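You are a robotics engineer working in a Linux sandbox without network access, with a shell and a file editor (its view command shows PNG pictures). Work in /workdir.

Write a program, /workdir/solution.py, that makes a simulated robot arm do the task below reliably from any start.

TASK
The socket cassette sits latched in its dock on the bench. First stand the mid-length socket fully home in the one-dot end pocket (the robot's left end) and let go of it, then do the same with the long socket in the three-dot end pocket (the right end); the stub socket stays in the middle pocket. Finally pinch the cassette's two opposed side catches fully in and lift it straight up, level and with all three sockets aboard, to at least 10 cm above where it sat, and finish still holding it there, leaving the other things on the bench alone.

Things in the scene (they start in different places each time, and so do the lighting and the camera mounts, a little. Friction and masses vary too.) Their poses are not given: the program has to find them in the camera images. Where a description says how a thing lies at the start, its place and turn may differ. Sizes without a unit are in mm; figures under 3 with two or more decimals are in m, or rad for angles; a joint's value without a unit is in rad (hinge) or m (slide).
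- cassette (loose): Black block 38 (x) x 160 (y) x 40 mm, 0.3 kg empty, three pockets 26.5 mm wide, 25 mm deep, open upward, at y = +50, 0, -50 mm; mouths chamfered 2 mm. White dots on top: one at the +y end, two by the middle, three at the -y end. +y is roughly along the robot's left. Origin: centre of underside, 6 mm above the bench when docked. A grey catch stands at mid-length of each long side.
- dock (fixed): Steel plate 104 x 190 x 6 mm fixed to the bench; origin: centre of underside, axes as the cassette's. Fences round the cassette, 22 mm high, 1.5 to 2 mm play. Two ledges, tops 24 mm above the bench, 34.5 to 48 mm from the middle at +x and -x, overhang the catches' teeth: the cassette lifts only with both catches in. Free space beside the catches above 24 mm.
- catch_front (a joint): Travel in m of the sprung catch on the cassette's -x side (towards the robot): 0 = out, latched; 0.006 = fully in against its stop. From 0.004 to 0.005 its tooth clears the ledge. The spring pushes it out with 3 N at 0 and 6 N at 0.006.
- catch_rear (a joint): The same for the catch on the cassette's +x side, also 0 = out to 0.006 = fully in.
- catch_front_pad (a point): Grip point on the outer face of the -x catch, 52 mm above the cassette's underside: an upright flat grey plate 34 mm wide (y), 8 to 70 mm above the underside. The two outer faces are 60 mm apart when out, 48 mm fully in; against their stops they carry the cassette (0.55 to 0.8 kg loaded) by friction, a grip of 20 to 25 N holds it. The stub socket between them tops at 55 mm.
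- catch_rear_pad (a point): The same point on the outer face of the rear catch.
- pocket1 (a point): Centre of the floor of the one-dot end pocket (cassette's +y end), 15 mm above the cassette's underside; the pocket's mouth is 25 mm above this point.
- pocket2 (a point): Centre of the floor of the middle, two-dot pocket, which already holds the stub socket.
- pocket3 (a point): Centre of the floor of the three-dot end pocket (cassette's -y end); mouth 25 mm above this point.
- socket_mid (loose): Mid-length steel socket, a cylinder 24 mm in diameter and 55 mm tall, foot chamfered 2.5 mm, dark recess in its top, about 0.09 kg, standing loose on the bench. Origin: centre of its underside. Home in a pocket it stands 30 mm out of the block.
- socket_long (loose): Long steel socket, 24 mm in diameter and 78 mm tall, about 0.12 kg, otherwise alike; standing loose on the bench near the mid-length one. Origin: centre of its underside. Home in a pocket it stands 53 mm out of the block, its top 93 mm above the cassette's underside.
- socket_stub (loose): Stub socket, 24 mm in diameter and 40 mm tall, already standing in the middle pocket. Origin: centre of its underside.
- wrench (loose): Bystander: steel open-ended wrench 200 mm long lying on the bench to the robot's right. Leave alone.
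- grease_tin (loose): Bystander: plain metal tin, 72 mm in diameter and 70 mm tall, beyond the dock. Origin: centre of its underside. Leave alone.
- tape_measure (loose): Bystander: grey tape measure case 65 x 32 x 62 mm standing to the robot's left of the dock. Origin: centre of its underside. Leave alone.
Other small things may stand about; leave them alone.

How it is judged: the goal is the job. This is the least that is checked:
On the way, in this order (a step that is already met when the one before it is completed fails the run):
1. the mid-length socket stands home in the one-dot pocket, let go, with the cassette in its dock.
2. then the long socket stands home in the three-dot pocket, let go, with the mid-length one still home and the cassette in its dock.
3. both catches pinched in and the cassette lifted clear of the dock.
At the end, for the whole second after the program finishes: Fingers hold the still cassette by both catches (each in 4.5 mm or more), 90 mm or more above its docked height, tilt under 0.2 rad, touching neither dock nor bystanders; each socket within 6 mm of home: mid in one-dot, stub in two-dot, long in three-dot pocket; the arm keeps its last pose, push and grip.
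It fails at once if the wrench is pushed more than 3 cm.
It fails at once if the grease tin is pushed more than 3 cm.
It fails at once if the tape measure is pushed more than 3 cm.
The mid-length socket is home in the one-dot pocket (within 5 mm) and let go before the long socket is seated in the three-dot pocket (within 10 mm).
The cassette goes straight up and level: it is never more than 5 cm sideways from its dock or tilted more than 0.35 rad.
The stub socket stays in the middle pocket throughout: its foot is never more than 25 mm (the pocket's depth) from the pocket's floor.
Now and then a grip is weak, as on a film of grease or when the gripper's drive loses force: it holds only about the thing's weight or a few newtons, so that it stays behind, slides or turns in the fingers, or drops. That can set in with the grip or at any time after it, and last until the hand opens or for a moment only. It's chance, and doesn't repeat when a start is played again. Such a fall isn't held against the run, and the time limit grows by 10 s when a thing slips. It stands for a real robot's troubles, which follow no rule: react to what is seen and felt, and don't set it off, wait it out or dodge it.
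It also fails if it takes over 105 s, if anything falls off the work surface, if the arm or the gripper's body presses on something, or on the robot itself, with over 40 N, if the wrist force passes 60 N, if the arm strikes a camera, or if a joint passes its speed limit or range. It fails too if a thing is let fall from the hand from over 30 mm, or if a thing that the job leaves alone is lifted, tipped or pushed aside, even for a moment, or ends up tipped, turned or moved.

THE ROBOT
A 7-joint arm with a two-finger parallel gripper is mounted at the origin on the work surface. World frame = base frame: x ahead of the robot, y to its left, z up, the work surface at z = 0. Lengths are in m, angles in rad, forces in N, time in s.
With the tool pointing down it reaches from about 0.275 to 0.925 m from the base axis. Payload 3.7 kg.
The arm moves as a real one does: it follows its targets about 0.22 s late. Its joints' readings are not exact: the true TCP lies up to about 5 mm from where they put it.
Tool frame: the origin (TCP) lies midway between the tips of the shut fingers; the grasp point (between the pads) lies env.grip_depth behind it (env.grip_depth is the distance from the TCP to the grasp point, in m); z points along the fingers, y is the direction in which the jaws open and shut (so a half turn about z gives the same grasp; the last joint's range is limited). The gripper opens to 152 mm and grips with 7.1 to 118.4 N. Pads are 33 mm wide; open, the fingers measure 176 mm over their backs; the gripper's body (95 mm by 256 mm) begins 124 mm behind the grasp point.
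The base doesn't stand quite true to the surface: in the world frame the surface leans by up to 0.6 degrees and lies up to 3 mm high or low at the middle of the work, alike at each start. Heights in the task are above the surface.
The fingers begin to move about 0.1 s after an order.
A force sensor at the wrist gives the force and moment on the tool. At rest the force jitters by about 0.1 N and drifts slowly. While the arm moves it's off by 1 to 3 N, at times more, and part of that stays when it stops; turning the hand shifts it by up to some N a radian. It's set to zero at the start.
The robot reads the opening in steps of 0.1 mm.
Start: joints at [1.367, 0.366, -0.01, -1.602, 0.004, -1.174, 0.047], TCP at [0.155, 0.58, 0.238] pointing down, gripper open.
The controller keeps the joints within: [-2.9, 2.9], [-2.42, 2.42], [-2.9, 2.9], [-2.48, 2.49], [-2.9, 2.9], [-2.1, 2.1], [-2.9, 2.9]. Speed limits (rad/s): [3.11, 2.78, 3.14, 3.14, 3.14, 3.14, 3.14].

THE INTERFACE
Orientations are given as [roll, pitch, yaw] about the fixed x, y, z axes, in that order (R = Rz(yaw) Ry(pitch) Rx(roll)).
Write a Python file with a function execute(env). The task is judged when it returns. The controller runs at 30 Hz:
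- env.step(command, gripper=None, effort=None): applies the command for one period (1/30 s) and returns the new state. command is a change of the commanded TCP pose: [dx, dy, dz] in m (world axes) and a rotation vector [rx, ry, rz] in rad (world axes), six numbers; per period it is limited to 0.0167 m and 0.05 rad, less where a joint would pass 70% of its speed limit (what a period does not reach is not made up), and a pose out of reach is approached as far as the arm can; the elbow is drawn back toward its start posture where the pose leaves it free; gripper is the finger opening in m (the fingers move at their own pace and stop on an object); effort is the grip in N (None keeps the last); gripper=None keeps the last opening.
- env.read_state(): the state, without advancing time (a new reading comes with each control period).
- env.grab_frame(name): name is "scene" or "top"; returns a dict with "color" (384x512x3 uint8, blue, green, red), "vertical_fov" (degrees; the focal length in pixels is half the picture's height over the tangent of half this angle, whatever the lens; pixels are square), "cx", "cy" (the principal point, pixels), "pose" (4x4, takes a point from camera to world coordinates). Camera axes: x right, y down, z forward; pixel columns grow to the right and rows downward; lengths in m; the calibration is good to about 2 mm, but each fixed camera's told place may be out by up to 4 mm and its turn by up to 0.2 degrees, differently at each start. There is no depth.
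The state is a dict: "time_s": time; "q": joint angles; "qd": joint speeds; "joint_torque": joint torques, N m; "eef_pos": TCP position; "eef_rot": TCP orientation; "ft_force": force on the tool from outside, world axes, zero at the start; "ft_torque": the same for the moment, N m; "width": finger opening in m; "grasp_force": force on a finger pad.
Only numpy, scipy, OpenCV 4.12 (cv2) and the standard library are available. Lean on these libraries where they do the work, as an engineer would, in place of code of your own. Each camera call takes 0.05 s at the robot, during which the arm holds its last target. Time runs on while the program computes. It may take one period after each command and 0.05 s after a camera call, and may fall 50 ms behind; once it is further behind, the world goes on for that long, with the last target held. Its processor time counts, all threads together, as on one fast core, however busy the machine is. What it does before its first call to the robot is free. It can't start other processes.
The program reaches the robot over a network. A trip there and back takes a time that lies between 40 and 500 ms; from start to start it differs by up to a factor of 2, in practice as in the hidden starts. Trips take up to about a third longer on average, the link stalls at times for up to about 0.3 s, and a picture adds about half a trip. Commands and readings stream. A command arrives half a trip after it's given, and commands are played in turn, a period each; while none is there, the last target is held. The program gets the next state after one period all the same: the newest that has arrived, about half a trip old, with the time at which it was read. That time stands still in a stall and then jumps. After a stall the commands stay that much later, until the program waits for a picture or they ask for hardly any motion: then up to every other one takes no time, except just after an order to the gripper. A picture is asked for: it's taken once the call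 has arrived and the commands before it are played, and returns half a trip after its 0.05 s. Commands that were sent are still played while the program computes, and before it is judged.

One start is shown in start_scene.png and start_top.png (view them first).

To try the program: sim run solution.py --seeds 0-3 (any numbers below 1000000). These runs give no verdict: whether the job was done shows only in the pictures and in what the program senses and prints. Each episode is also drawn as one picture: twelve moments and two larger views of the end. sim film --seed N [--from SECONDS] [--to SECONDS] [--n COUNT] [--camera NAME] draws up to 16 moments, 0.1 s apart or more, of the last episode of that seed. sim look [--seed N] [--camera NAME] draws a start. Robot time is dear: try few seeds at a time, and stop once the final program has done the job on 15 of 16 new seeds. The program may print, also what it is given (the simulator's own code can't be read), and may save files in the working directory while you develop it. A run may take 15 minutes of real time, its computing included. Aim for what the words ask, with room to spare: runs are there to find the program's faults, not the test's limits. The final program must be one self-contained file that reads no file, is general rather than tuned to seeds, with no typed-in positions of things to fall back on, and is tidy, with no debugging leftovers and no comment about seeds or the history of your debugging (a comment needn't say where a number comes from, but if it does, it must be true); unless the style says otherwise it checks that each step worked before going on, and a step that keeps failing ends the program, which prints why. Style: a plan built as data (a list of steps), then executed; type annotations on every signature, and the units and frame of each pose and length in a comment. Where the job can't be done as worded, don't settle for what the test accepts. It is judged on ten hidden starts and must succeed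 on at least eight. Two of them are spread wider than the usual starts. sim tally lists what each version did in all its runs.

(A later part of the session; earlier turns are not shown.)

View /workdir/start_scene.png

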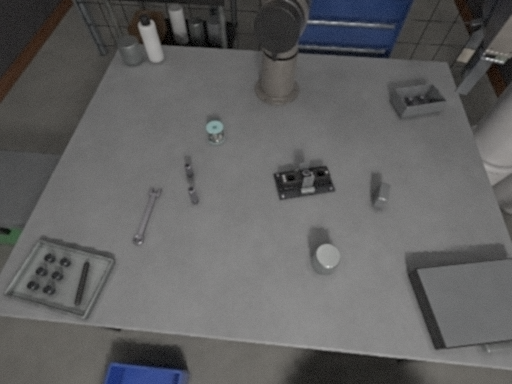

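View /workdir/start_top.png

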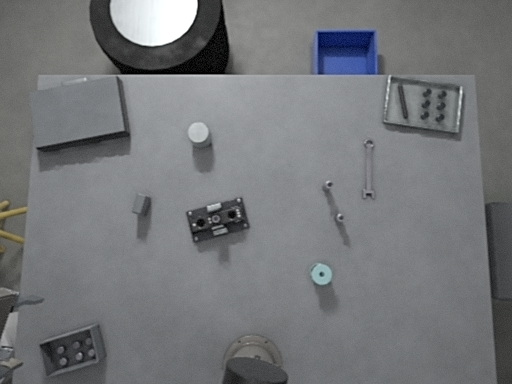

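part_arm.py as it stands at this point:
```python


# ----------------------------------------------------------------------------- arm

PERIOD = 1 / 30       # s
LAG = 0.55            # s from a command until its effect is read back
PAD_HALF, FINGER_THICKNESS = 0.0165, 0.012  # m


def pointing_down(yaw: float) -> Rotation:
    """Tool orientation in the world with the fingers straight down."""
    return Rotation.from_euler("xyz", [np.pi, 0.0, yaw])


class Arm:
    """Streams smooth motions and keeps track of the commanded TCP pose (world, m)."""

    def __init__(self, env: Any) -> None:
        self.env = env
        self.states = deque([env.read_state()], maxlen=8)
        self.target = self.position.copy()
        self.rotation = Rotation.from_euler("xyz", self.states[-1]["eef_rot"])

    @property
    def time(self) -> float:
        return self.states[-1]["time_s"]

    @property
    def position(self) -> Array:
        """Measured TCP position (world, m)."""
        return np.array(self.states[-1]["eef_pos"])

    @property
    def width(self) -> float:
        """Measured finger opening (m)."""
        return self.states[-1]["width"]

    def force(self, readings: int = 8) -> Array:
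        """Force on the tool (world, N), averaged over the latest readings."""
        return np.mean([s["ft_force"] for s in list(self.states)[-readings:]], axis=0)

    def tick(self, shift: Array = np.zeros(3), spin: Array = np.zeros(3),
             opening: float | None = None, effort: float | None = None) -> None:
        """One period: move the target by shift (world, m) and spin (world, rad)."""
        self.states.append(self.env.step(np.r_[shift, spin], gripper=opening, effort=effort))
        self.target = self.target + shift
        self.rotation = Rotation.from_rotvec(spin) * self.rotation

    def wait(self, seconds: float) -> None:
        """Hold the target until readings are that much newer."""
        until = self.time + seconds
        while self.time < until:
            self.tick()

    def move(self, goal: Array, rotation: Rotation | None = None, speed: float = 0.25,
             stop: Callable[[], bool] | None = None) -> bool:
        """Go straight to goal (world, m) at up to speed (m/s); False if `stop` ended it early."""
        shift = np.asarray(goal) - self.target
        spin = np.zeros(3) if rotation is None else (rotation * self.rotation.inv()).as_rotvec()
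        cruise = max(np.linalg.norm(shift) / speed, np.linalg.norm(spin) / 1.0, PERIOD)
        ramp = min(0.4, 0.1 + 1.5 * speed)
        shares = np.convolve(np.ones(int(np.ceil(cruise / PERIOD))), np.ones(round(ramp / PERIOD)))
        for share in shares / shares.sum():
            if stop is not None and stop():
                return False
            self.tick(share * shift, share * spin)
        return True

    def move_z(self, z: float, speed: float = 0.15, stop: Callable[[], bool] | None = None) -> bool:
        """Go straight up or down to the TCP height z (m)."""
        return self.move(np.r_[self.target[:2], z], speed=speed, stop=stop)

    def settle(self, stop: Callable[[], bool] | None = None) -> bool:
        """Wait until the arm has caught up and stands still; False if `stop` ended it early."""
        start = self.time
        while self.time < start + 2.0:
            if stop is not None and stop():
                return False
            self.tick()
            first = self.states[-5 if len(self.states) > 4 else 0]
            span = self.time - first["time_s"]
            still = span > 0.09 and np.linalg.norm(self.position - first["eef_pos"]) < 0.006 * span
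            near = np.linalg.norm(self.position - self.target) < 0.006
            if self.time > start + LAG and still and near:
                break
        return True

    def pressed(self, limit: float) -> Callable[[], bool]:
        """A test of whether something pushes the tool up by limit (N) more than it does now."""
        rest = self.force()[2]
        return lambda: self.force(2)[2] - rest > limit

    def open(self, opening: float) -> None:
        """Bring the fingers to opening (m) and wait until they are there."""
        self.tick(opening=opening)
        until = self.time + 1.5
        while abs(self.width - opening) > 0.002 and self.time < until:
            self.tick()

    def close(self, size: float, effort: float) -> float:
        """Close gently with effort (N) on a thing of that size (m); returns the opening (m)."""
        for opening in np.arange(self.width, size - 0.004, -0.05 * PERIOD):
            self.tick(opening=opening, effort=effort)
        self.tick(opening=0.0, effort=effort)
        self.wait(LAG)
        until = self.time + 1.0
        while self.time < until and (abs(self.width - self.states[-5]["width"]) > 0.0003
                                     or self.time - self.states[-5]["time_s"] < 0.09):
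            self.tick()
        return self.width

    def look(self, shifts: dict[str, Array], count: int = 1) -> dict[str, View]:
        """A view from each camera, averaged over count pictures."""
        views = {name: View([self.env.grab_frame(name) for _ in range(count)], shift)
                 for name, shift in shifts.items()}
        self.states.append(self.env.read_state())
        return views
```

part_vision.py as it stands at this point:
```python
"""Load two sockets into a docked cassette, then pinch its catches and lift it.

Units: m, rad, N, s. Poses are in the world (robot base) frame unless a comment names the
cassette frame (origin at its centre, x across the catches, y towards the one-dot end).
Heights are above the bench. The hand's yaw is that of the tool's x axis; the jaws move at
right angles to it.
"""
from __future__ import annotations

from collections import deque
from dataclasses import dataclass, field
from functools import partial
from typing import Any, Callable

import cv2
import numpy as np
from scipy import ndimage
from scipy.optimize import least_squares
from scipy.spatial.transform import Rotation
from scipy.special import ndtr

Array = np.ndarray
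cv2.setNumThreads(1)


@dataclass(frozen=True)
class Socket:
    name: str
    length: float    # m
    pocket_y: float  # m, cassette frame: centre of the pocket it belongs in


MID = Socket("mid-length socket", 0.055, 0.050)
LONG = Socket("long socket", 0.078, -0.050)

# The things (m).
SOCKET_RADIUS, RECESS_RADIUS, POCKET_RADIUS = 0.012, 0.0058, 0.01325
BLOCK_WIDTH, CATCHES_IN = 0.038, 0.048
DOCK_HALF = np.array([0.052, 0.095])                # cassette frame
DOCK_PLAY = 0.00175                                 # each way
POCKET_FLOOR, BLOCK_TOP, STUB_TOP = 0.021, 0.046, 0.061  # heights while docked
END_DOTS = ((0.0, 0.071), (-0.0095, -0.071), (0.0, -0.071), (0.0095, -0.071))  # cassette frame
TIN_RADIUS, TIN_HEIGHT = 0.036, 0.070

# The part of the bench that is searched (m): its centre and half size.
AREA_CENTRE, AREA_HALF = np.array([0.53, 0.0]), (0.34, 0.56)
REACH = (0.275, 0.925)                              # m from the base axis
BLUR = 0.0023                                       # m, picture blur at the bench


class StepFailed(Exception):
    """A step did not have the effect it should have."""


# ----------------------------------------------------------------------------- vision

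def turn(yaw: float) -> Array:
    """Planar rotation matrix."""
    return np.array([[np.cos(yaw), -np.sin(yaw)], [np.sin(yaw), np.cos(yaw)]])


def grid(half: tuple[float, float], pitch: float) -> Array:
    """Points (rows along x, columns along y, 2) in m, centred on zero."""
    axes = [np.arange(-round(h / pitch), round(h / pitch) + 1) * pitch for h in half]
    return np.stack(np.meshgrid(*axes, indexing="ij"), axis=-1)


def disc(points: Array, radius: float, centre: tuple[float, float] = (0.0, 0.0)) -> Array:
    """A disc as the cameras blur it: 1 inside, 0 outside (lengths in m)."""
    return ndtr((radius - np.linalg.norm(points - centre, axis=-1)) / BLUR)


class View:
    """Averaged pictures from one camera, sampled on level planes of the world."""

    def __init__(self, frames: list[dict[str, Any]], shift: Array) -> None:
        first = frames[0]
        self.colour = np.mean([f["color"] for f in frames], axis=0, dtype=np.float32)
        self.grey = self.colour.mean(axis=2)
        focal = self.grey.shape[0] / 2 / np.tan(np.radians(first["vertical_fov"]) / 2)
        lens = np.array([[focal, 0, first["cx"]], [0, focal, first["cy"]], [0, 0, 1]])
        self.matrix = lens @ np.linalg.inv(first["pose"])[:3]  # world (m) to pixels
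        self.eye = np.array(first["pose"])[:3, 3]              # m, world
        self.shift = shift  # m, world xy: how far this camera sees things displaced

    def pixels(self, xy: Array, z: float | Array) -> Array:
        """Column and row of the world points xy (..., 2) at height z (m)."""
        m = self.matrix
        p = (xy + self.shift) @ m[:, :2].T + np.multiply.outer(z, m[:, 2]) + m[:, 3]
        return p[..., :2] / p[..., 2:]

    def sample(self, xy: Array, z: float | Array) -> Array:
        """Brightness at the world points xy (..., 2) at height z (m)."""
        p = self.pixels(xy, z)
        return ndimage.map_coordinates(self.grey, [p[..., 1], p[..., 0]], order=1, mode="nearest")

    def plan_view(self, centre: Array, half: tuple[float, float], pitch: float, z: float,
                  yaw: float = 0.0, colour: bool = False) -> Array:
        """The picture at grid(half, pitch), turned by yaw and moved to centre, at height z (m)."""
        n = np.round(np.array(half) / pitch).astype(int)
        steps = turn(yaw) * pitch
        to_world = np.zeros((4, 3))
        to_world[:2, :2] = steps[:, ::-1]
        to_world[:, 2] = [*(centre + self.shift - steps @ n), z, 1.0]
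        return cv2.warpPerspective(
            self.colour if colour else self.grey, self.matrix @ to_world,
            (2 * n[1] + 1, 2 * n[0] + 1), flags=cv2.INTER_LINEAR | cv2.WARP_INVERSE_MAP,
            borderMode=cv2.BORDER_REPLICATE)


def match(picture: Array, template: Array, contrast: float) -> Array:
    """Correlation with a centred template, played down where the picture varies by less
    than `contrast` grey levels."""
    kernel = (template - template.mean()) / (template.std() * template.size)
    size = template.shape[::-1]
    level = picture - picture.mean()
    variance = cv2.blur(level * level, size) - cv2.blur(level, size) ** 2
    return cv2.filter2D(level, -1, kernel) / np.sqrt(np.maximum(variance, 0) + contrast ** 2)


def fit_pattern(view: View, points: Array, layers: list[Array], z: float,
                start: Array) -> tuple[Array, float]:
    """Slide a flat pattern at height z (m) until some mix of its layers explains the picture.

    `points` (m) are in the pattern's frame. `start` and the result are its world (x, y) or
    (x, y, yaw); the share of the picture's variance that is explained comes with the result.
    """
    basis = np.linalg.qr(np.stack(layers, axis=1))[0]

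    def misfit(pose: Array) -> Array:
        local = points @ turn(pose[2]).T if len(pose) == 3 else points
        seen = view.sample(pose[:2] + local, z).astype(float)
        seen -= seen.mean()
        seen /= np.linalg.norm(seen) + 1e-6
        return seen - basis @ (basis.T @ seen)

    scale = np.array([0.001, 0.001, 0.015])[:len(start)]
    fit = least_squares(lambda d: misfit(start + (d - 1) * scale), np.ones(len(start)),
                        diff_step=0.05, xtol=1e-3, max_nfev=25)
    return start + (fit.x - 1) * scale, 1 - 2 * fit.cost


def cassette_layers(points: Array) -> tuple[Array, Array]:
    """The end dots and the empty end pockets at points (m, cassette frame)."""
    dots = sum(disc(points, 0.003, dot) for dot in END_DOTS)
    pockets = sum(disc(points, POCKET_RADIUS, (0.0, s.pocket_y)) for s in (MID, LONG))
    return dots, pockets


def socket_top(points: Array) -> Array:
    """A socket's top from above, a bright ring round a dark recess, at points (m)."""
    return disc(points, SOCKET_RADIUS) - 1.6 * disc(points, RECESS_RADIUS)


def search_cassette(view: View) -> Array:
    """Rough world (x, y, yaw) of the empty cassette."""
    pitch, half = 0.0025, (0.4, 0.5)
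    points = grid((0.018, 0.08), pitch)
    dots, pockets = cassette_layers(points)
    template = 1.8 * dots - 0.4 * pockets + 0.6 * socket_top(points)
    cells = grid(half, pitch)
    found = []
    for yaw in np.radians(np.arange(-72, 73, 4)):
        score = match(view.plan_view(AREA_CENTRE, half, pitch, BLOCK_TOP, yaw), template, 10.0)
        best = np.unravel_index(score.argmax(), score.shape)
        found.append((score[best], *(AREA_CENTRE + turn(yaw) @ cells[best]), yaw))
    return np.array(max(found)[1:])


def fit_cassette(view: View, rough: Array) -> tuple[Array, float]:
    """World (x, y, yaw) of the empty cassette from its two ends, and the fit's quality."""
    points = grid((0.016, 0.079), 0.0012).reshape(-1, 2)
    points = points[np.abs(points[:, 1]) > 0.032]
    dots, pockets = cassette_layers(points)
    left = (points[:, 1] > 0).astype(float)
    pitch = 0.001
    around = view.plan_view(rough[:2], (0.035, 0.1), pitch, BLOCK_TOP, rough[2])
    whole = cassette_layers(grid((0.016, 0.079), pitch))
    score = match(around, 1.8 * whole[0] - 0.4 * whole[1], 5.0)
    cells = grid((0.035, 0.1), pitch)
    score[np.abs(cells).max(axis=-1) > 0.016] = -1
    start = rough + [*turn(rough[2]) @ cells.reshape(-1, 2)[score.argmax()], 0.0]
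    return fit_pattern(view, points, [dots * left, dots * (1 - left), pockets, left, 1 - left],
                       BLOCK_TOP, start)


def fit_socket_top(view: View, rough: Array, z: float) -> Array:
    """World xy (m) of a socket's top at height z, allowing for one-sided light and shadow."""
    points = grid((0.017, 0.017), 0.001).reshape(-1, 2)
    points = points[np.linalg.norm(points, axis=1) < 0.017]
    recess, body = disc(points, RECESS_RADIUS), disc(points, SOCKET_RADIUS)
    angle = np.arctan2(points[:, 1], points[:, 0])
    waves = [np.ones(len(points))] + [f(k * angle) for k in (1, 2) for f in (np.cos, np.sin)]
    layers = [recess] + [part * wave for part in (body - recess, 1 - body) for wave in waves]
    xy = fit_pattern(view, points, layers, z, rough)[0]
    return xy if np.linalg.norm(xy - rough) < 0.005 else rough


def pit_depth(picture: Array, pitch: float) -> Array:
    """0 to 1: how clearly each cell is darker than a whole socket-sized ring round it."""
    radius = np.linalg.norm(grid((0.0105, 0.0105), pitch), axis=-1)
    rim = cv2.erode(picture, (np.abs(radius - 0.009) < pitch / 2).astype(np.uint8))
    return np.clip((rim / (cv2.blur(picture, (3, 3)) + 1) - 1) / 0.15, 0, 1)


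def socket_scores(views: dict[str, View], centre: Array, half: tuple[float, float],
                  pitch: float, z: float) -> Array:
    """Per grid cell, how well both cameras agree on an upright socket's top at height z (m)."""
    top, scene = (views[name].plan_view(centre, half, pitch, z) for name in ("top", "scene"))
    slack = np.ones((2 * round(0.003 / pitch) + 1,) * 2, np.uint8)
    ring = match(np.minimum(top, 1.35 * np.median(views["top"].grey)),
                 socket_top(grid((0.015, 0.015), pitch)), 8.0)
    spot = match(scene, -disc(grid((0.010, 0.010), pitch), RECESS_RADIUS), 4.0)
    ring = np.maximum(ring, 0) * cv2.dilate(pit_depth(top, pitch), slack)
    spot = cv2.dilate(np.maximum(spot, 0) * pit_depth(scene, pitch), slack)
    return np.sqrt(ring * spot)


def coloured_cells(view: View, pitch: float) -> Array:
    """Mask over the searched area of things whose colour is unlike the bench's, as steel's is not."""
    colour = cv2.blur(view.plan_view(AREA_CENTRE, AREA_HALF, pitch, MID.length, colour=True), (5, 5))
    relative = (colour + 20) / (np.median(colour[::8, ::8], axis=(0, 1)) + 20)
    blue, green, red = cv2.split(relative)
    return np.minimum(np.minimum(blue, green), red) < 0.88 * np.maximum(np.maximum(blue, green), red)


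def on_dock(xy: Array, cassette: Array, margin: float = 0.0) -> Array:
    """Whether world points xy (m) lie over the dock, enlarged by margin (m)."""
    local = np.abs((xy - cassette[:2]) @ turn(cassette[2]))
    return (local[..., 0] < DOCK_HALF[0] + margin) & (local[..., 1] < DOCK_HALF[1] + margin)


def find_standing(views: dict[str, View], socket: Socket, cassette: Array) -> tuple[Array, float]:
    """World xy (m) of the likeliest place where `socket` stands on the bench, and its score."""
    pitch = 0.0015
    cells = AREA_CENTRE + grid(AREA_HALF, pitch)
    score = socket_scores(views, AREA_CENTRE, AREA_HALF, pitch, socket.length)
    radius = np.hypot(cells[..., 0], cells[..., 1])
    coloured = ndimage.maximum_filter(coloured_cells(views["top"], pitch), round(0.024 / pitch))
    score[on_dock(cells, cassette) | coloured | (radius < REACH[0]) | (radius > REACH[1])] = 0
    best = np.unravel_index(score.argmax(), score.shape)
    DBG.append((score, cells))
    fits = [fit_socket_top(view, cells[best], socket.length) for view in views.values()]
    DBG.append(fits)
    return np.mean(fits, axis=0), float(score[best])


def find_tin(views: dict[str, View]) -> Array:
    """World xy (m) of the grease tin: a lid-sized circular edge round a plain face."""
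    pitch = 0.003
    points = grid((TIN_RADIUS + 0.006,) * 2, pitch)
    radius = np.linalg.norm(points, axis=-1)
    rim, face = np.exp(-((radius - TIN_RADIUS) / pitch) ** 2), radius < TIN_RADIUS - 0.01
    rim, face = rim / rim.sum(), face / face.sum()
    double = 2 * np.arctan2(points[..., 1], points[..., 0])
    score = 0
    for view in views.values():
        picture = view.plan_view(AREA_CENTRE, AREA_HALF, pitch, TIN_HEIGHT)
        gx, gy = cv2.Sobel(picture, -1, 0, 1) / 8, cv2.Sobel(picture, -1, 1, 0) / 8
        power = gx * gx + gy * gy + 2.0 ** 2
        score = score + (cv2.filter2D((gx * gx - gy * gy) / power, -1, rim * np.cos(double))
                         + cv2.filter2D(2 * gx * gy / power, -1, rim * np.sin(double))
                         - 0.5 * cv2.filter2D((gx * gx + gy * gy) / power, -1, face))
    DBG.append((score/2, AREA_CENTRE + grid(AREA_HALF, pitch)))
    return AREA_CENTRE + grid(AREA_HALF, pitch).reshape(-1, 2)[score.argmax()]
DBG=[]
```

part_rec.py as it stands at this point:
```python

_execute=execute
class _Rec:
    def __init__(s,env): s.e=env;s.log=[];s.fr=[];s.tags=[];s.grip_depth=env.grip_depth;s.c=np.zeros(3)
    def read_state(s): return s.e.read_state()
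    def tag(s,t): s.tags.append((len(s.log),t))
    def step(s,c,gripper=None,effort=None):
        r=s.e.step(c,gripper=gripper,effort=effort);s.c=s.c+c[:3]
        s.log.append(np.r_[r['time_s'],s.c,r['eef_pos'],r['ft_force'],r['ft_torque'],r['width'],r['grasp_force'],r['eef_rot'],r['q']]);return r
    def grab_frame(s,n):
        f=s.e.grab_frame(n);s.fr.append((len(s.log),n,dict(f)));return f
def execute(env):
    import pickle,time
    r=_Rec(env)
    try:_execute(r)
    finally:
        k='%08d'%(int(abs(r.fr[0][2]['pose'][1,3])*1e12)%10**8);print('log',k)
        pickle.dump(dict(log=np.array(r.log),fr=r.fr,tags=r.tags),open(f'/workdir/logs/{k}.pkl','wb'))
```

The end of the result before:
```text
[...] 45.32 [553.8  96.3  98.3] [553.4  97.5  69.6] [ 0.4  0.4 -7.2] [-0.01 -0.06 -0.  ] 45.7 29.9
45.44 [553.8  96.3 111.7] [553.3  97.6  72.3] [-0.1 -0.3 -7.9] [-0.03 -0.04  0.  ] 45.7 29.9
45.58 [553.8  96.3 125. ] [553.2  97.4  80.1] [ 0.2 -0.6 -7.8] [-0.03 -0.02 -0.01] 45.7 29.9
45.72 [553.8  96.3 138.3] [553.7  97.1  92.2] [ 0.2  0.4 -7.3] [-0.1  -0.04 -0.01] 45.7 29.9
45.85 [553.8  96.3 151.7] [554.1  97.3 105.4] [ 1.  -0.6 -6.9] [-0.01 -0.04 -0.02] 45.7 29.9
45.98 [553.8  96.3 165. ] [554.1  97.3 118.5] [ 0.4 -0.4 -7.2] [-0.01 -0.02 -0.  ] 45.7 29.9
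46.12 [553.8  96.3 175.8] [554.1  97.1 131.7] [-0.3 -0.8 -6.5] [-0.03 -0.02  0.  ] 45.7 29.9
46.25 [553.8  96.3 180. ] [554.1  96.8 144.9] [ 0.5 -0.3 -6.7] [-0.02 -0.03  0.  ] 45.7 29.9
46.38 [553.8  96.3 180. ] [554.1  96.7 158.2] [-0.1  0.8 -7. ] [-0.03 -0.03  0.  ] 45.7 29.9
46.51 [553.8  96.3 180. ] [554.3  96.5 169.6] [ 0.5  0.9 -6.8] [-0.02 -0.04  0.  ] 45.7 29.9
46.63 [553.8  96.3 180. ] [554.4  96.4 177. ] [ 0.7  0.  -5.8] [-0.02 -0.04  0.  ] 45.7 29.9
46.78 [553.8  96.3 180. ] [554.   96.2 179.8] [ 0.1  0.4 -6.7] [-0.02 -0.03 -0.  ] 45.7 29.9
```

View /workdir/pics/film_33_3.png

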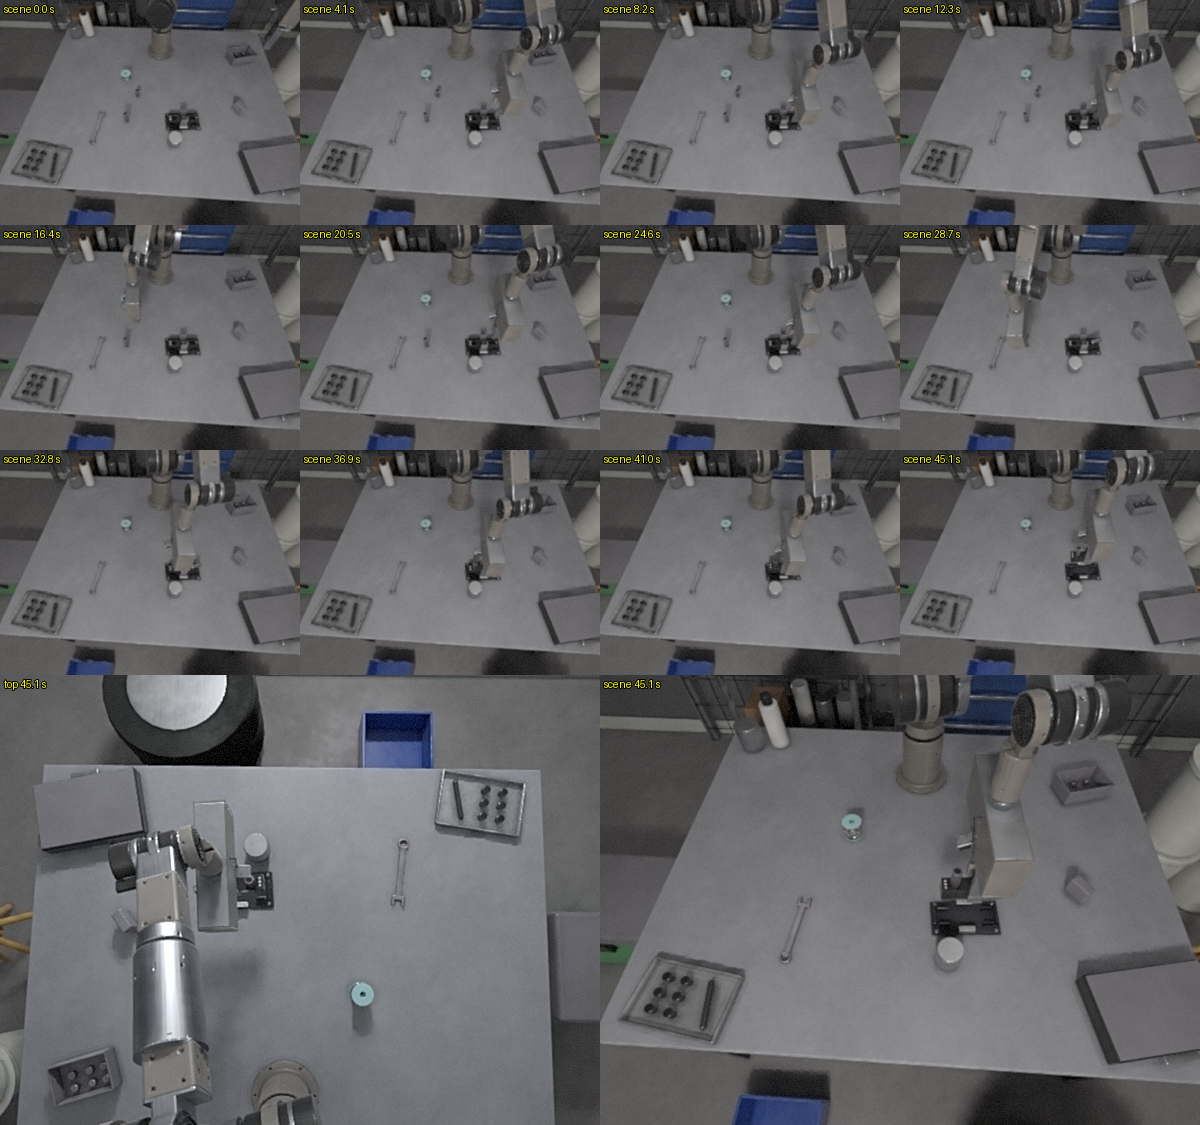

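```bash
cd /workdir; python3 - <<'E'
s=open('part_arm.py').read()
s=s.replace('''def pointing_down(yaw: float) -> Rotation:
    """Tool orientation in the world with the fingers straight down."""
    return Rotation.from_euler("xyz", [np.pi, 0.0, yaw])
''','''def hand_rotation(yaw: float, tilt: float) -> Rotation:
    """Tool orientation in the world: fingers down, then tilted about the jaws' axis (rad)."""
    return Rotation.from_euler("xyz", [np.pi, tilt, yaw])
''')
s=s.replace('''        self.rotation = Rotation.from_euler("xyz", self.states[-1]["eef_rot"])
''','''        self.rotation = Rotation.from_euler("xyz", self.states[-1]["eef_rot"])
        self.angles = np.array([self.states[-1]["eef_rot"][2], 0.0])  # commanded yaw and tilt
''')
a=s.index('    def move(self');b=s.index('    def move_z')
s=s[:a]+'''    def move(self, goal: Array, yaw: float | None = None, tilt: float = 0.0, speed: float = 0.3,
             stop: Test | None = None) -> bool:
        """Go straight to goal (world, m) at up to speed (m/s); False if `stop` ended it early."""
        shift = np.asarray(goal) - self.target
        swing = np.array([self.angles[0] if yaw is None else yaw, tilt]) - self.angles
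        cruise = max(np.linalg.norm(shift) / speed, np.linalg.norm(swing) / TURN_SPEED, PERIOD)
        ramp = min(0.4, 0.1 + 1.5 * speed)
        shares = np.convolve(np.ones(int(np.ceil(cruise / PERIOD))), np.ones(round(ramp / PERIOD)))
        for share in shares / shares.sum():
            if stop is not None and stop():
                return False
            self.angles = self.angles + share * swing
            self.tick(share * shift, (hand_rotation(*self.angles) * self.rotation.inv()).as_rotvec())
        return True

'''+s[b:]
s=s.replace("np.r_[self.target[:2], z], speed=speed","np.r_[self.target[:2], z], None, self.angles[1], speed").replace("speed, stop=stop)","speed, stop)").replace("Callable[[], bool]","Test")
s=s.replace("PAD_HALF,","TURN_SPEED = 1.0      # rad/s\nPAD_HALF,")
open('part_arm.py','w').write(s)
s=open('part_vision.py').read()
s=s.replace("Array = np.ndarray\n","Array = np.ndarray\nTest = Callable[[], bool]\n")
open('part_vision.py','w').write(s)
E
cat > part_job.py <<'E'


# ----------------------------------------------------------------------------- the job

TRAVEL_Z = 0.125       # m, TCP height at which the empty hand clears everything
CARRY_Z = 0.100        # m, height of a carried socket's foot
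GRIP_OVERLAP = 0.019   # m of a socket's length that lies between the fingers
LOWEST_OVER_BLOCK = BLOCK_TOP + 0.004  # m, lowest TCP height above the cassette
PINCH_Z, LIFT = 0.046, 0.140           # m, TCP height on the catches, and how far it then rises
FEEL_GRIP, SOCKET_GRIP, PINCH_GRIP, LIFT_GRIP = 7.1, 10.0, 12.0, 35.0  # N
CONTACT = 5.0          # N, a push on the tool that counts as a touch
FLEX_DRAG = 0.14       # pull towards the base per N of downward push, as the arm flexes
WRIST_RANGE = 2.6      # rad, largest yaw of the hand relative to the arm's plane
SEEN = 0.4             # least score of a socket's top in the pictures
# Where to try next when a socket lands beside its pocket's chamfer (m, cassette frame).
SEARCH = ((0, 0.005), (0, -0.005), (0.005, 0), (-0.005, 0), (0, 0.009), (0, -0.009))


@dataclass
class Job:
    """What the program knows about the bench (world frame, m and rad)."""
    arm: Arm
    lookout: Array                     # x, y, z, yaw of a hand pose that hides nothing
    shifts: dict[str, Array] = field(default_factory=dict)      # per camera, see View.shift
    cassette: Array = field(default_factory=lambda: np.zeros(3))  # x, y, yaw
    standing: dict[Socket, Array] = field(default_factory=dict)   # xy of the loose sockets
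    obstacles: Array = field(default_factory=lambda: np.zeros((0, 3)))  # discs: x, y, radius
    aim: Array = field(default_factory=lambda: np.zeros(2))  # xy correction felt at the pockets

    def over_cassette(self, y: float) -> Array:
        """World xy of the point y (m) along the cassette's centre line."""
        return self.cassette[:2] + turn(self.cassette[2]) @ [0.0, y]

    @property
    def across(self) -> float:
        """Hand yaw at which the jaws close across the cassette."""
        return self.cassette[2] + np.pi / 2

    def say(self, text: str) -> None:
        print(f"{self.arm.time:5.1f} s  {text}")


def require(condition: bool, complaint: str) -> None:
    if not condition:
        raise StepFailed(complaint)


def grip_z(socket: Socket) -> float:
    """TCP height (m) above the foot of a socket that is held upright."""
    return socket.length - GRIP_OVERLAP


def holds_socket(arm: Arm) -> bool:
    return abs(arm.width - 2 * SOCKET_RADIUS) < 0.003


def survey(job: Job) -> None:
    """Find the cassette, the loose sockets and what the fingers must keep clear of."""
    views = job.arm.look({"top": np.zeros(2), "scene": np.zeros(2)}, count=2)
    rough = search_cassette(views["top"])
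    fits = {name: fit_cassette(view, rough) for name, view in views.items()}
    require(min(quality for _, quality in fits.values()) > 0.6, "the cassette was not recognised")
    job.cassette = np.mean([pose for pose, _ in fits.values()], axis=0)
    for name, view in views.items():
        view.shift = job.shifts[name] = fits[name][0][:2] - job.cassette[:2]
    for socket in (MID, LONG):
        job.standing[socket], score = find_standing(views, socket, job.cassette)
        require(score > 0.25, f"the {socket.name} was not found")
    require(np.linalg.norm(job.standing[MID] - job.standing[LONG]) > 2 * SOCKET_RADIUS,
            "the two sockets could not be told apart")
    pitch = 0.003
    coloured = (AREA_CENTRE + grid(AREA_HALF, pitch))[coloured_cells(views["top"], pitch)]
    job.obstacles = np.array(
        [(*find_tin(views), TIN_RADIUS), (*job.cassette[:2], 0.035)]
        + [(*job.over_cassette(y), 0.023) for y in np.linspace(-0.066, 0.066, 9)]
        + [(*xy, pitch) for xy in coloured])


def feel_cassette(job: Job) -> None:
    """Grip the block lightly to learn how far the cameras and the arm disagree across it."""
    arm, opening = job.arm, BLOCK_WIDTH + 0.030
    axis = turn(job.cassette[2])[:, 0]
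    spot = job.over_cassette(MID.pocket_y + 0.005)
    arm.tick(opening=opening)
    arm.move(np.r_[spot, TRAVEL_Z], job.across, speed=0.35)
    arm.move_z(BLOCK_TOP - 0.011)
    arm.settle()
    rest = arm.force(4)
    width = arm.close(BLOCK_WIDTH, FEEL_GRIP)
    push = (arm.force(4) - rest)[:2] @ axis
    offset = (arm.position[:2] - spot) @ axis
    gripped = -0.003 < width - BLOCK_WIDTH < 0.02
    if gripped and abs(push) > 3.0:  # the block is up against a fence: bring it back to the middle
        offset += np.sign(push) * (DOCK_PLAY + max(width - BLOCK_WIDTH, 0.0) / 2)
        arm.move(np.r_[spot + offset * axis, arm.target[2]], speed=0.02)
        arm.wait(0.3)
    arm.open(opening)
    arm.move_z(TRAVEL_Z)
    require(gripped, f"the fingers stopped at {width * 1000:.0f} mm, not on the block")
    job.say(f"the cassette is {offset * 1000:+.1f} mm across from where it was seen")
    error = offset * axis
    job.cassette[:2] += error
    job.obstacles[:, :2] += error
    job.standing = {socket: xy + error for socket, xy in job.standing.items()}
    job.shifts = {name: shift - error for name, shift in job.shifts.items()}


def clearance(discs: Array, xy: Array, yaw: float, half: tuple[float, float]) -> float:
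    """Least gap (m) from discs (x, y, radius) to a rectangle at xy, yaw, of that half size."""
    outside = np.maximum(np.abs((discs[:, :2] - xy) @ turn(yaw)) - half, 0)
    return float((np.linalg.norm(outside, axis=1) - discs[:, 2]).min())


def choose_grasp(job: Job, socket: Socket) -> tuple[float, float]:
    """Hand yaw and finger opening (m) for a standing socket.

    The yaw used at the pocket is preferred: an error along the pads is then the same when
    picking and when placing, and cancels.
    """
    xy = job.standing[socket]
    others = [(*p, SOCKET_RADIUS) for s, p in job.standing.items() if s != socket]
    discs = np.vstack([job.obstacles, *others])

    def merit(grasp: tuple[float, float]) -> float:
        yaw, opening = grasp
        gap = clearance(discs, xy, yaw, (PAD_HALF, opening / 2 + FINGER_THICKNESS))
        return min(gap, 0.012) + 0.1 * opening - 0.003 * abs(yaw - job.across)

    yaws = job.across + np.radians(np.arange(-120, 91, 10))
    yaws = yaws[np.abs(yaws - np.arctan2(xy[1], xy[0])) < WRIST_RANGE]
    return max(((yaw, opening) for yaw in yaws for opening in (0.042, 0.048, 0.054)), key=merit)


def pick(socket: Socket, job: Job) -> None:
    """Take a standing socket by its top and raise it to carrying height."""
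    arm = job.arm
    yaw, opening = choose_grasp(job, socket)
    arm.tick(opening=opening)
    arm.move(np.r_[job.standing[socket], TRAVEL_Z], yaw, speed=0.35)
    arm.move_z(socket.length + 0.008)
    blocked = arm.pressed(2 * CONTACT)
    require(arm.move_z(grip_z(socket), 0.05, blocked) and arm.settle(blocked),
            "a finger landed on something")
    arm.close(2 * SOCKET_RADIUS, SOCKET_GRIP)
    require(holds_socket(arm), "the fingers did not close on the socket")
    require(arm.move_z(grip_z(socket) + CARRY_Z, stop=lambda: not holds_socket(arm)),
            "the socket stayed behind")


def carry(socket: Socket, job: Job) -> None:
    """Bring the held socket over its pocket."""
    arm = job.arm

    def lost() -> bool:
        return not holds_socket(arm)

    spot = job.over_cassette(socket.pocket_y) + job.aim
    require(arm.move(np.r_[spot, arm.target[2]], job.across, stop=lost)
            and arm.move_z(grip_z(socket) + BLOCK_TOP + GRIP_OVERLAP, stop=lost)
            and arm.settle(lost), "the socket fell out of the fingers")


def seat(socket: Socket, job: Job) -> None:
    """Lower the socket to the pocket's floor, stepping aside whenever it lands on the rim.

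    The light grip lets the socket slide in the fingers, which limits the push.
    """
    arm = job.arm
    depth = BLOCK_TOP - POCKET_FLOOR
    mouth = grip_z(socket) + BLOCK_TOP  # TCP height with the socket's foot at the mouth
    first = arm.target[:2].copy()
    rest, pressed = arm.force(4), arm.pressed(CONTACT)
    search = iter(SEARCH)

    def halt() -> bool:
        return pressed() or not holds_socket(arm)

    for _ in range(len(SEARCH) + 2):
        stages = ((mouth + 0.003, 0.04), (mouth - 0.008, 0.01),
                  (mouth - depth + 0.004, 0.025), (mouth - depth - 0.006, 0.008))
        free = all(arm.move_z(max(z, LOWEST_OVER_BLOCK), speed, halt) for z, speed in stages)
        free = free and arm.settle(halt)
        require(holds_socket(arm), "the socket slid out of the fingers")
        require(not free, "the pocket's floor was not felt")
        reached = mouth - arm.position[2]
        if reached > 0.009:
            job.say(f"the {socket.name} stopped {reached * 1000:.1f} mm deep")
            job.aim = job.aim + (arm.target[:2] - first) / 2
            arm.move_z(arm.position[2], 0.03)
            require(abs(reached - depth) < 0.006, "the socket stopped at the wrong depth")
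            return
        arm.settle()
        push = arm.force(4) - rest
        if push[2] < CONTACT:  # it has slid off the chamfer by itself
            continue
        aside = push[:2] + FLEX_DRAG * push[2] * first / np.linalg.norm(first)
        mouth = arm.position[2]
        job.say(f"rim {reached*1e3:.1f} {push.round(1)} {(aside@turn(job.cassette[2])).round(1)}")
        if np.linalg.norm(aside) > 0.08 * push[2]:  # on the chamfer, which pushes it inwards
            spot = arm.target[:2] + 0.003 * aside / np.linalg.norm(aside)
            mouth += 0.002
        else:
            spot = first + turn(job.cassette[2]) @ next(search, (0, 0))
        arm.move_z(mouth + 0.003, 0.04)
        arm.move(np.r_[spot, arm.target[2]], speed=0.03)
        arm.settle()
    raise StepFailed("the pocket was not found")


def let_go(job: Job) -> None:
    """Open the fingers and rise clear."""
    arm = job.arm
    opening = max(arm.width, 0.048)
    arm.open(opening)
    require(arm.width > opening - 0.003, "the fingers did not open")
    arm.move_z(max(TRAVEL_Z, arm.target[2]))


def look_again(job: Job) -> dict[str, View]:
    """Take the hand out of the way and take new pictures."""
    job.arm.move(job.lookout[:3], job.lookout[3], speed=0.4)
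    job.arm.settle()
    return job.arm.look(job.shifts, count=2)


def home_score(job: Job, views: dict[str, View], socket: Socket) -> float:
    return socket_scores(views, job.over_cassette(socket.pocket_y), (0.024, 0.024), 0.0015,
                         POCKET_FLOOR + socket.length)[13:-13, 13:-13].max()


def find_again(socket: Socket, job: Job) -> bool:
    """After a mishap, see what has become of the socket. True if it is home after all."""
    let_go(job)
    views = look_again(job)
    home = home_score(job, views, socket)
    xy, score = find_standing(views, socket, job.cassette)
    job.say(f"home {home:.2f} standing {score:.2f} {xy}")
    if home > 0.25:
        return True
    require(score > SEEN, f"the {socket.name} is not standing anywhere")
    job.standing[socket] = xy
    return False


def pinch(job: Job) -> None:
    """Press both catches fully in."""
    arm = job.arm
    arm.open(0.084)
    arm.move(np.r_[job.over_cassette(0.0), TRAVEL_Z], job.across)
    arm.move_z(0.085)
    blocked = arm.pressed(2 * CONTACT)
    require(arm.move_z(PINCH_Z - 0.006, 0.06, blocked), "a finger landed on something")
    arm.move_z(PINCH_Z, 0.03)  # arriving from below takes up the joints' backlash for the lift
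    arm.settle()
    job.rest = arm.force(4)
    width = arm.close(CATCHES_IN, PINCH_GRIP)
    require(abs(width - CATCHES_IN) < 0.003, f"the fingers stopped at {width * 1000:.0f} mm")


def lift(job: Job) -> None:
    """Raise the pinched cassette straight up, slowly while it is between the fences."""
    arm = job.arm

    def load() -> float:
        return job.rest[2] - arm.force(4)[2]

    def trouble() -> bool:
        return load() > 25.0 or not CATCHES_IN - 0.007 < arm.width < CATCHES_IN + 0.003

    arm.tick(effort=LIFT_GRIP)
    require(arm.move_z(PINCH_Z + 0.025, 0.02, trouble), "the cassette did not come out of the dock")
    require(arm.move_z(PINCH_Z + LIFT, 0.08, trouble) and arm.settle(trouble),
            "the cassette slipped")
    arm.wait(0.5)
    require(not trouble() and load() > 3.0, "the cassette's weight is not felt")
    job.say(f"holding {load():.1f} N with the fingers {arm.width * 1000:.1f} mm apart")


def set_back(job: Job) -> bool:
    """After a failed lift, lower the cassette if it is still held, and let go of it."""
    arm = job.arm
    if arm.width > CATCHES_IN - 0.007:
        arm.move_z(PINCH_Z, 0.03, lambda: arm.force(2)[2] - job.rest[2] > CONTACT)
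    arm.open(0.084)
    arm.move_z(TRAVEL_Z)
    return False


# ----------------------------------------------------------------------------- the plan

@dataclass(frozen=True)
class Step:
    """Actions that raise StepFailed unless they worked, and what to do before another try."""
    name: str
    actions: tuple[Callable[[Job], None], ...]
    recover: Callable[[Job], bool] = lambda job: False  # True: the step is done after all
    tries: int = 2


def loading(socket: Socket) -> Step:
    actions = (partial(pick, socket), partial(carry, socket), partial(seat, socket), let_go)
    return Step(f"load the {socket.name}", actions, partial(find_again, socket), tries=4)


PLAN = [
    Step("survey the bench", (survey,), tries=3),
    Step("feel for the cassette", (feel_cassette,)),
    loading(MID),
    loading(LONG),
    Step("lift the cassette", (pinch, lift), set_back, tries=4),
]


def perform(step: Step, job: Job) -> None:
    """Run one step, recovering and trying again; raises StepFailed if it keeps failing."""
    for _ in range(step.tries):
        try:
            for action in step.actions:
                action(job)
            return
        except StepFailed as failure:
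            job.say(f"{step.name}: {failure}")
            if step.recover(job):
                return
    raise StepFailed(f"it failed {step.tries} times")


def execute(env: Any) -> None:
    arm = Arm(env)
    job = Job(arm, lookout=np.r_[arm.target, arm.angles[0]])
    for step in PLAN:
        try:
            perform(step, job)
        except StepFailed as failure:
            job.say(f"giving up, could not {step.name}: {failure}")
            return
        job.say(f"done: {step.name}")
E
python3 - <<'E'
s=open('/workdir/part_rec.py').read()
s=s.replace("    try:_execute(r)\n","    try:\n        _execute(r)\n        for n in('top','scene'):r.grab_frame(n)\n")
open('/workdir/part_rec.py','w').write(s)
E
cat part_vision.py part_arm.py part_job.py part_rec.py > dev.py; sim run dev.py --seeds 1-8 | grep -v "done: \(surv\|feel\)\|drawn\|printed"
```

```text
seed 1: ran (88.08 s, 0.7 s of it while the program computed)
  peaks (forces smoothed over 0.04 s; joint_speed as a share of its limit): {'wrist_N': 24.27, 'joint_speed': 0.39}
      8.9 s  the cassette is +3.3 mm across from where it was seen
     20.4 s  rim 3.5 [-5.1  1.5 21.7] [-1.   3.5]
     24.3 s  rim 2.1 [-3.7  1.5 22.1] [0.3 2.9]
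     28.1 s  rim 1.9 [-3.8  0.8 22.3] [-0.1  2.3]
     31.6 s  rim 1.1 [-1.3 -1.6 22.5] [ 1.3 -0.9]
     36.4 s  rim -0.2 [-5.  -0.  24.2] [-1.2  2. ]
     40.8 s  load the mid-length socket: the pocket's floor was not felt
     46.4 s  home 0.35 standing 0.05 [0.36821043 0.00516234]
     46.4 s  done: load the mid-length socket
     60.0 s  rim 4.2 [-4.3  1.  23.1] [-0.3  2.1]
     64.1 s  rim 2.1 [-4.   1.8 23.3] [0.3 2.8]
     68.0 s  rim 2.2 [-3.8  1.3 22.9] [0.2 2.3]
     71.8 s  rim 1.8 [-2.8 -0.1 23. ] [0.6 0.6]
     73.5 s  rim 0.0 [ 0.9  1.4 17.6] [3.9 0.6]
     77.0 s  rim 1.4 [-1.8 -0.9 23.1] [ 1.2 -0.6]
     78.9 s  rim 0.1 [ 0.1  4.  15.5] [3.8 3.4]
     79.9 s  load the long socket: the pocket was not found
     85.8 s  home 0.00 standing 0.07 [ 0.59900989 -0.40204949]
     85.8 s  giving up, could not load the long socket: the long socket is not standing anywhere
    log 99891281
seed 2: ran (74.03 s, 0.33 s of it while the program computed)
  peaks (forces smoothed over 0.04 s; joint_speed as a share of its limit): {'wrist_N': 21.23, 'joint_speed': 0.25}
      9.2 s  the cassette is +3.3 mm across from where it was seen
     14.3 s  load the mid-length socket: the socket stayed behind
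     20.6 s  home 0.00 standing 0.71 [ 0.67095111 -0.1144926 ]
     34.2 s  the mid-length socket stopped 27.8 mm deep
     35.8 s  done: load the mid-length socket
     49.3 s  rim 3.2 [-1.8  1.  20.6] [0.7 1. ]
     52.5 s  rim 0.1 [-1.4 -0.8 20.8] [ 1.8 -0.5]
     56.0 s  rim 2.2 [-2.3  0.5 20.7] [0.5 0.3]
     60.7 s  the long socket stopped 24.3 mm deep
     62.2 s  done: load the long socket
     71.8 s  holding 6.7 N with the fingers 45.4 mm apart
     71.8 s  done: lift the cassette
    log 09417732
seed 3: ran (83.23 s, 0.46 s of it while the program computed)
  peaks (forces smoothed over 0.04 s; joint_speed as a share of its limit): {'wrist_N': 22.85, 'joint_speed': 0.33}
      8.0 s  the cassette is +1.0 mm across from where it was seen
     18.9 s  rim 2.7 [-3.8  5.3 21.4] [-0.5  6.3]
     20.7 s  rim 1.9 [2.9 1.8 9.1] [4.3 1.9]
     23.9 s  rim 1.4 [-2.5  0.6 21.2] [0.4 1.5]
     25.6 s  rim -0.0 [ 1.8 -0.7 11.4] [ 3.3 -0.4]
     28.7 s  rim 1.8 [-1.7 -0.9 21.5] [ 1.2 -0. ]
     35.0 s  the mid-length socket stopped 17.0 mm deep
     35.2 s  load the mid-length socket: the socket stopped at the wrong depth
     41.0 s  home 0.55 standing 0.26 [ 0.56734188 -0.30435184]
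     41.0 s  done: load the mid-length socket
     52.9 s  rim 2.9 [-1.   3.  22.4] [2.3 3.3]
     54.6 s  rim 2.1 [2.4 0.9 8.1] [3.6 0.8]
     57.7 s  rim 1.8 [-1.7 -0.  23.2] [1.5 0.3]
     59.5 s  rim 0.7 [ 0.7  0.7 11.5] [2.4 0.7]
     63.0 s  rim 1.5 [-1.5  0.4 22.5] [1.7 0.7]
     66.6 s  rim 1.7 [-1.1 -0.9 21.5] [ 1.8 -0.6]
     70.1 s  rim 1.8 [-1.  -0.9 22.1] [ 2.  -0.6]
     73.9 s  rim 2.2 [-1.3  0.1 21.5] [1.7 0.4]
     75.3 s  load the long socket: the pocket was not found
     81.0 s  home 0.00 standing 0.06 [ 0.70615498 -0.31688588]
     81.0 s  giving up, could not load the long socket: the long socket is not standing anywhere
    log 67452566
seed 4: ran (60.48 s, 0.38 s of it while the program computed)
  peaks (forces smoothed over 0.04 s; joint_speed as a share of its limit): {'wrist_N': 24.52, 'joint_speed': 0.23}
      8.9 s  the cassette is +3.0 mm across from where it was seen
     22.2 s  the mid-length socket stopped 27.8 mm deep
     23.8 s  done: load the mid-length socket
     34.1 s  rim 2.5 [-0.9  3.  23.5] [0.7 4.4]
     37.6 s  rim 1.4 [-1.2  0.3 22.8] [1.3 1.8]
     40.9 s  rim 1.9 [-0.5 -1.1 22.2] [2.4 0.6]
     44.4 s  rim 2.1 [-1.6 -0.4 22.2] [1.1 1. ]
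     46.2 s  rim 0.5 [ 3.9 -1.1 13.4] [5.5 1.6]
     47.7 s  rim 2.0 [ 3.9 -1.1 13.5] [5.5 1.6]
     50.9 s  rim 1.9 [-1.7  1.1 22. ] [0.4 2.3]
     52.9 s  load the long socket: the pocket was not found
     58.3 s  home 0.00 standing 0.02 [ 0.32110407 -0.17967468]
     58.3 s  giving up, could not load the long socket: the long socket is not standing anywhere
    log 75633706
seed 5: ran (52.68 s, 0.31 s of it while the program computed)
  peaks (forces smoothed over 0.04 s; joint_speed as a share of its limit): {'wrist_N': 21.64, 'joint_speed': 0.26}
      7.8 s  the cassette is -0.0 mm across from where it was seen
     20.0 s  rim 5.0 [-0.3  6.3 17.5] [0.5 7.5]
     24.7 s  rim -0.3 [-4.6 -1.3 21.8] [-1.8 -0.4]
     28.1 s  rim 2.5 [-0.8 -4.3 16.5] [ 1.9 -3. ]
     29.8 s  rim 2.1 [ 4.  -2.6  7.1] [ 5.3 -1.2]
     34.2 s  rim 2.0 [ 5.1 -2.5  7.1] [ 6.3 -0.9]
     38.7 s  rim -0.3 [-3.2  0.5 20.4] [-1.   1.6]
     40.5 s  rim 2.1 [-0.9  1.8  7.2] [-0.5  2.2]
     44.2 s  rim 2.4 [-2.9 -1.2 20.1] [-0.4 -0.1]
     45.3 s  load the mid-length socket: the pocket was not found
     50.5 s  home 0.00 standing 0.09 [ 0.785 -0.486]
     50.5 s  giving up, could not load the mid-length socket: the mid-length socket is not standing anywhere
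    log 25218661
seed 6: ran (46.94 s, 0.58 s of it while the program computed)
  peaks (forces smoothed over 0.04 s; joint_speed as a share of its limit): {'wrist_N': 21.54, 'joint_speed': 0.24}
      8.1 s  the cassette is +0.8 mm across from where it was seen
     20.9 s  the mid-length socket stopped 28.3 mm deep
     22.4 s  done: load the mid-length socket
     33.9 s  the long socket stopped 26.8 mm deep
     35.3 s  done: load the long socket
     44.9 s  holding 7.4 N with the fingers 45.2 mm apart
     44.9 s  done: lift the cassette
    log 18642922
seed 7: ran (84.13 s, 0.35 s of it while the program computed)
  peaks (forces smoothed over 0.04 s; joint_speed as a share of its limit): {'wrist_N': 21.49, 'joint_speed': 0.29}
      8.5 s  the cassette is +2.9 mm across from where it was seen
     20.8 s  rim 1.6 [-1.9  4.5 18.7] [-0.8  5.3]
     28.8 s  rim 1.6 [-4.5 -0.9 19.3] [-2.  -0.4]
     33.4 s  load the mid-length socket: the pocket's floor was not felt
     38.6 s  home 0.76 standing 0.06 [ 0.77803383 -0.4264121 ]
     38.6 s  done: load the mid-length socket
     52.0 s  rim 3.6 [-0.   3.2 19.5] [1.6 4.2]
     55.8 s  rim 2.0 [-1.2  1.9 20.1] [0.9 2.8]
     59.1 s  rim 1.3 [-1.3  0.3 20.3] [1.3 1.2]
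     62.5 s  rim 1.5 [-1.  -1.1 20.4] [ 1.9 -0.1]
     66.1 s  rim 2.2 [-1.5 -1.2 20.7] [ 1.5 -0.3]
     71.0 s  the long socket stopped 25.0 mm deep
     72.6 s  done: load the long socket
     82.0 s  holding 6.0 N with the fingers 45.3 mm apart
     82.0 s  done: lift the cassette
    log 70573803
seed 8: ran (49.66 s, 0.4 s of it while the program computed)
  peaks (forces smoothed over 0.04 s; joint_speed as a share of its limit): {'wrist_N': 21.52, 'joint_speed': 0.36}
      7.9 s  the cassette is +0.3 mm across from where it was seen
     20.7 s  rim 5.8 [-3.2  5.5 19.2] [0.9 6.4]
     22.4 s  rim 2.0 [2.1 1.4 6.2] [3.3 0.9]
     25.4 s  rim -0.1 [-2.8 -0.6 21.3] [0.1 0.4]
     27.2 s  rim 0.3 [-1.  -1.7  9.3] [-0.1 -1.3]
     30.2 s  rim 3.3 [-5.6  6.  20.8] [-1.   7.5]
     31.8 s  rim 2.0 [ 0.5  6.5 17.5] [4.5 6.4]
     36.2 s  rim 2.0 [ 2.1  6.4 16.8] [6.  5.9]
     40.7 s  rim -1.2 [-2.7 -2.6 21.3] [-0.2 -1.5]
     42.5 s  load the mid-length socket: the pocket was not found
     47.7 s  home 0.00 standing 0.15 [ 0.77793034 -0.43204861]
     47.7 s  giving up, could not load the mid-length socket: the mid-length socket is not standing anywhere
    log 06708392
8 run
```

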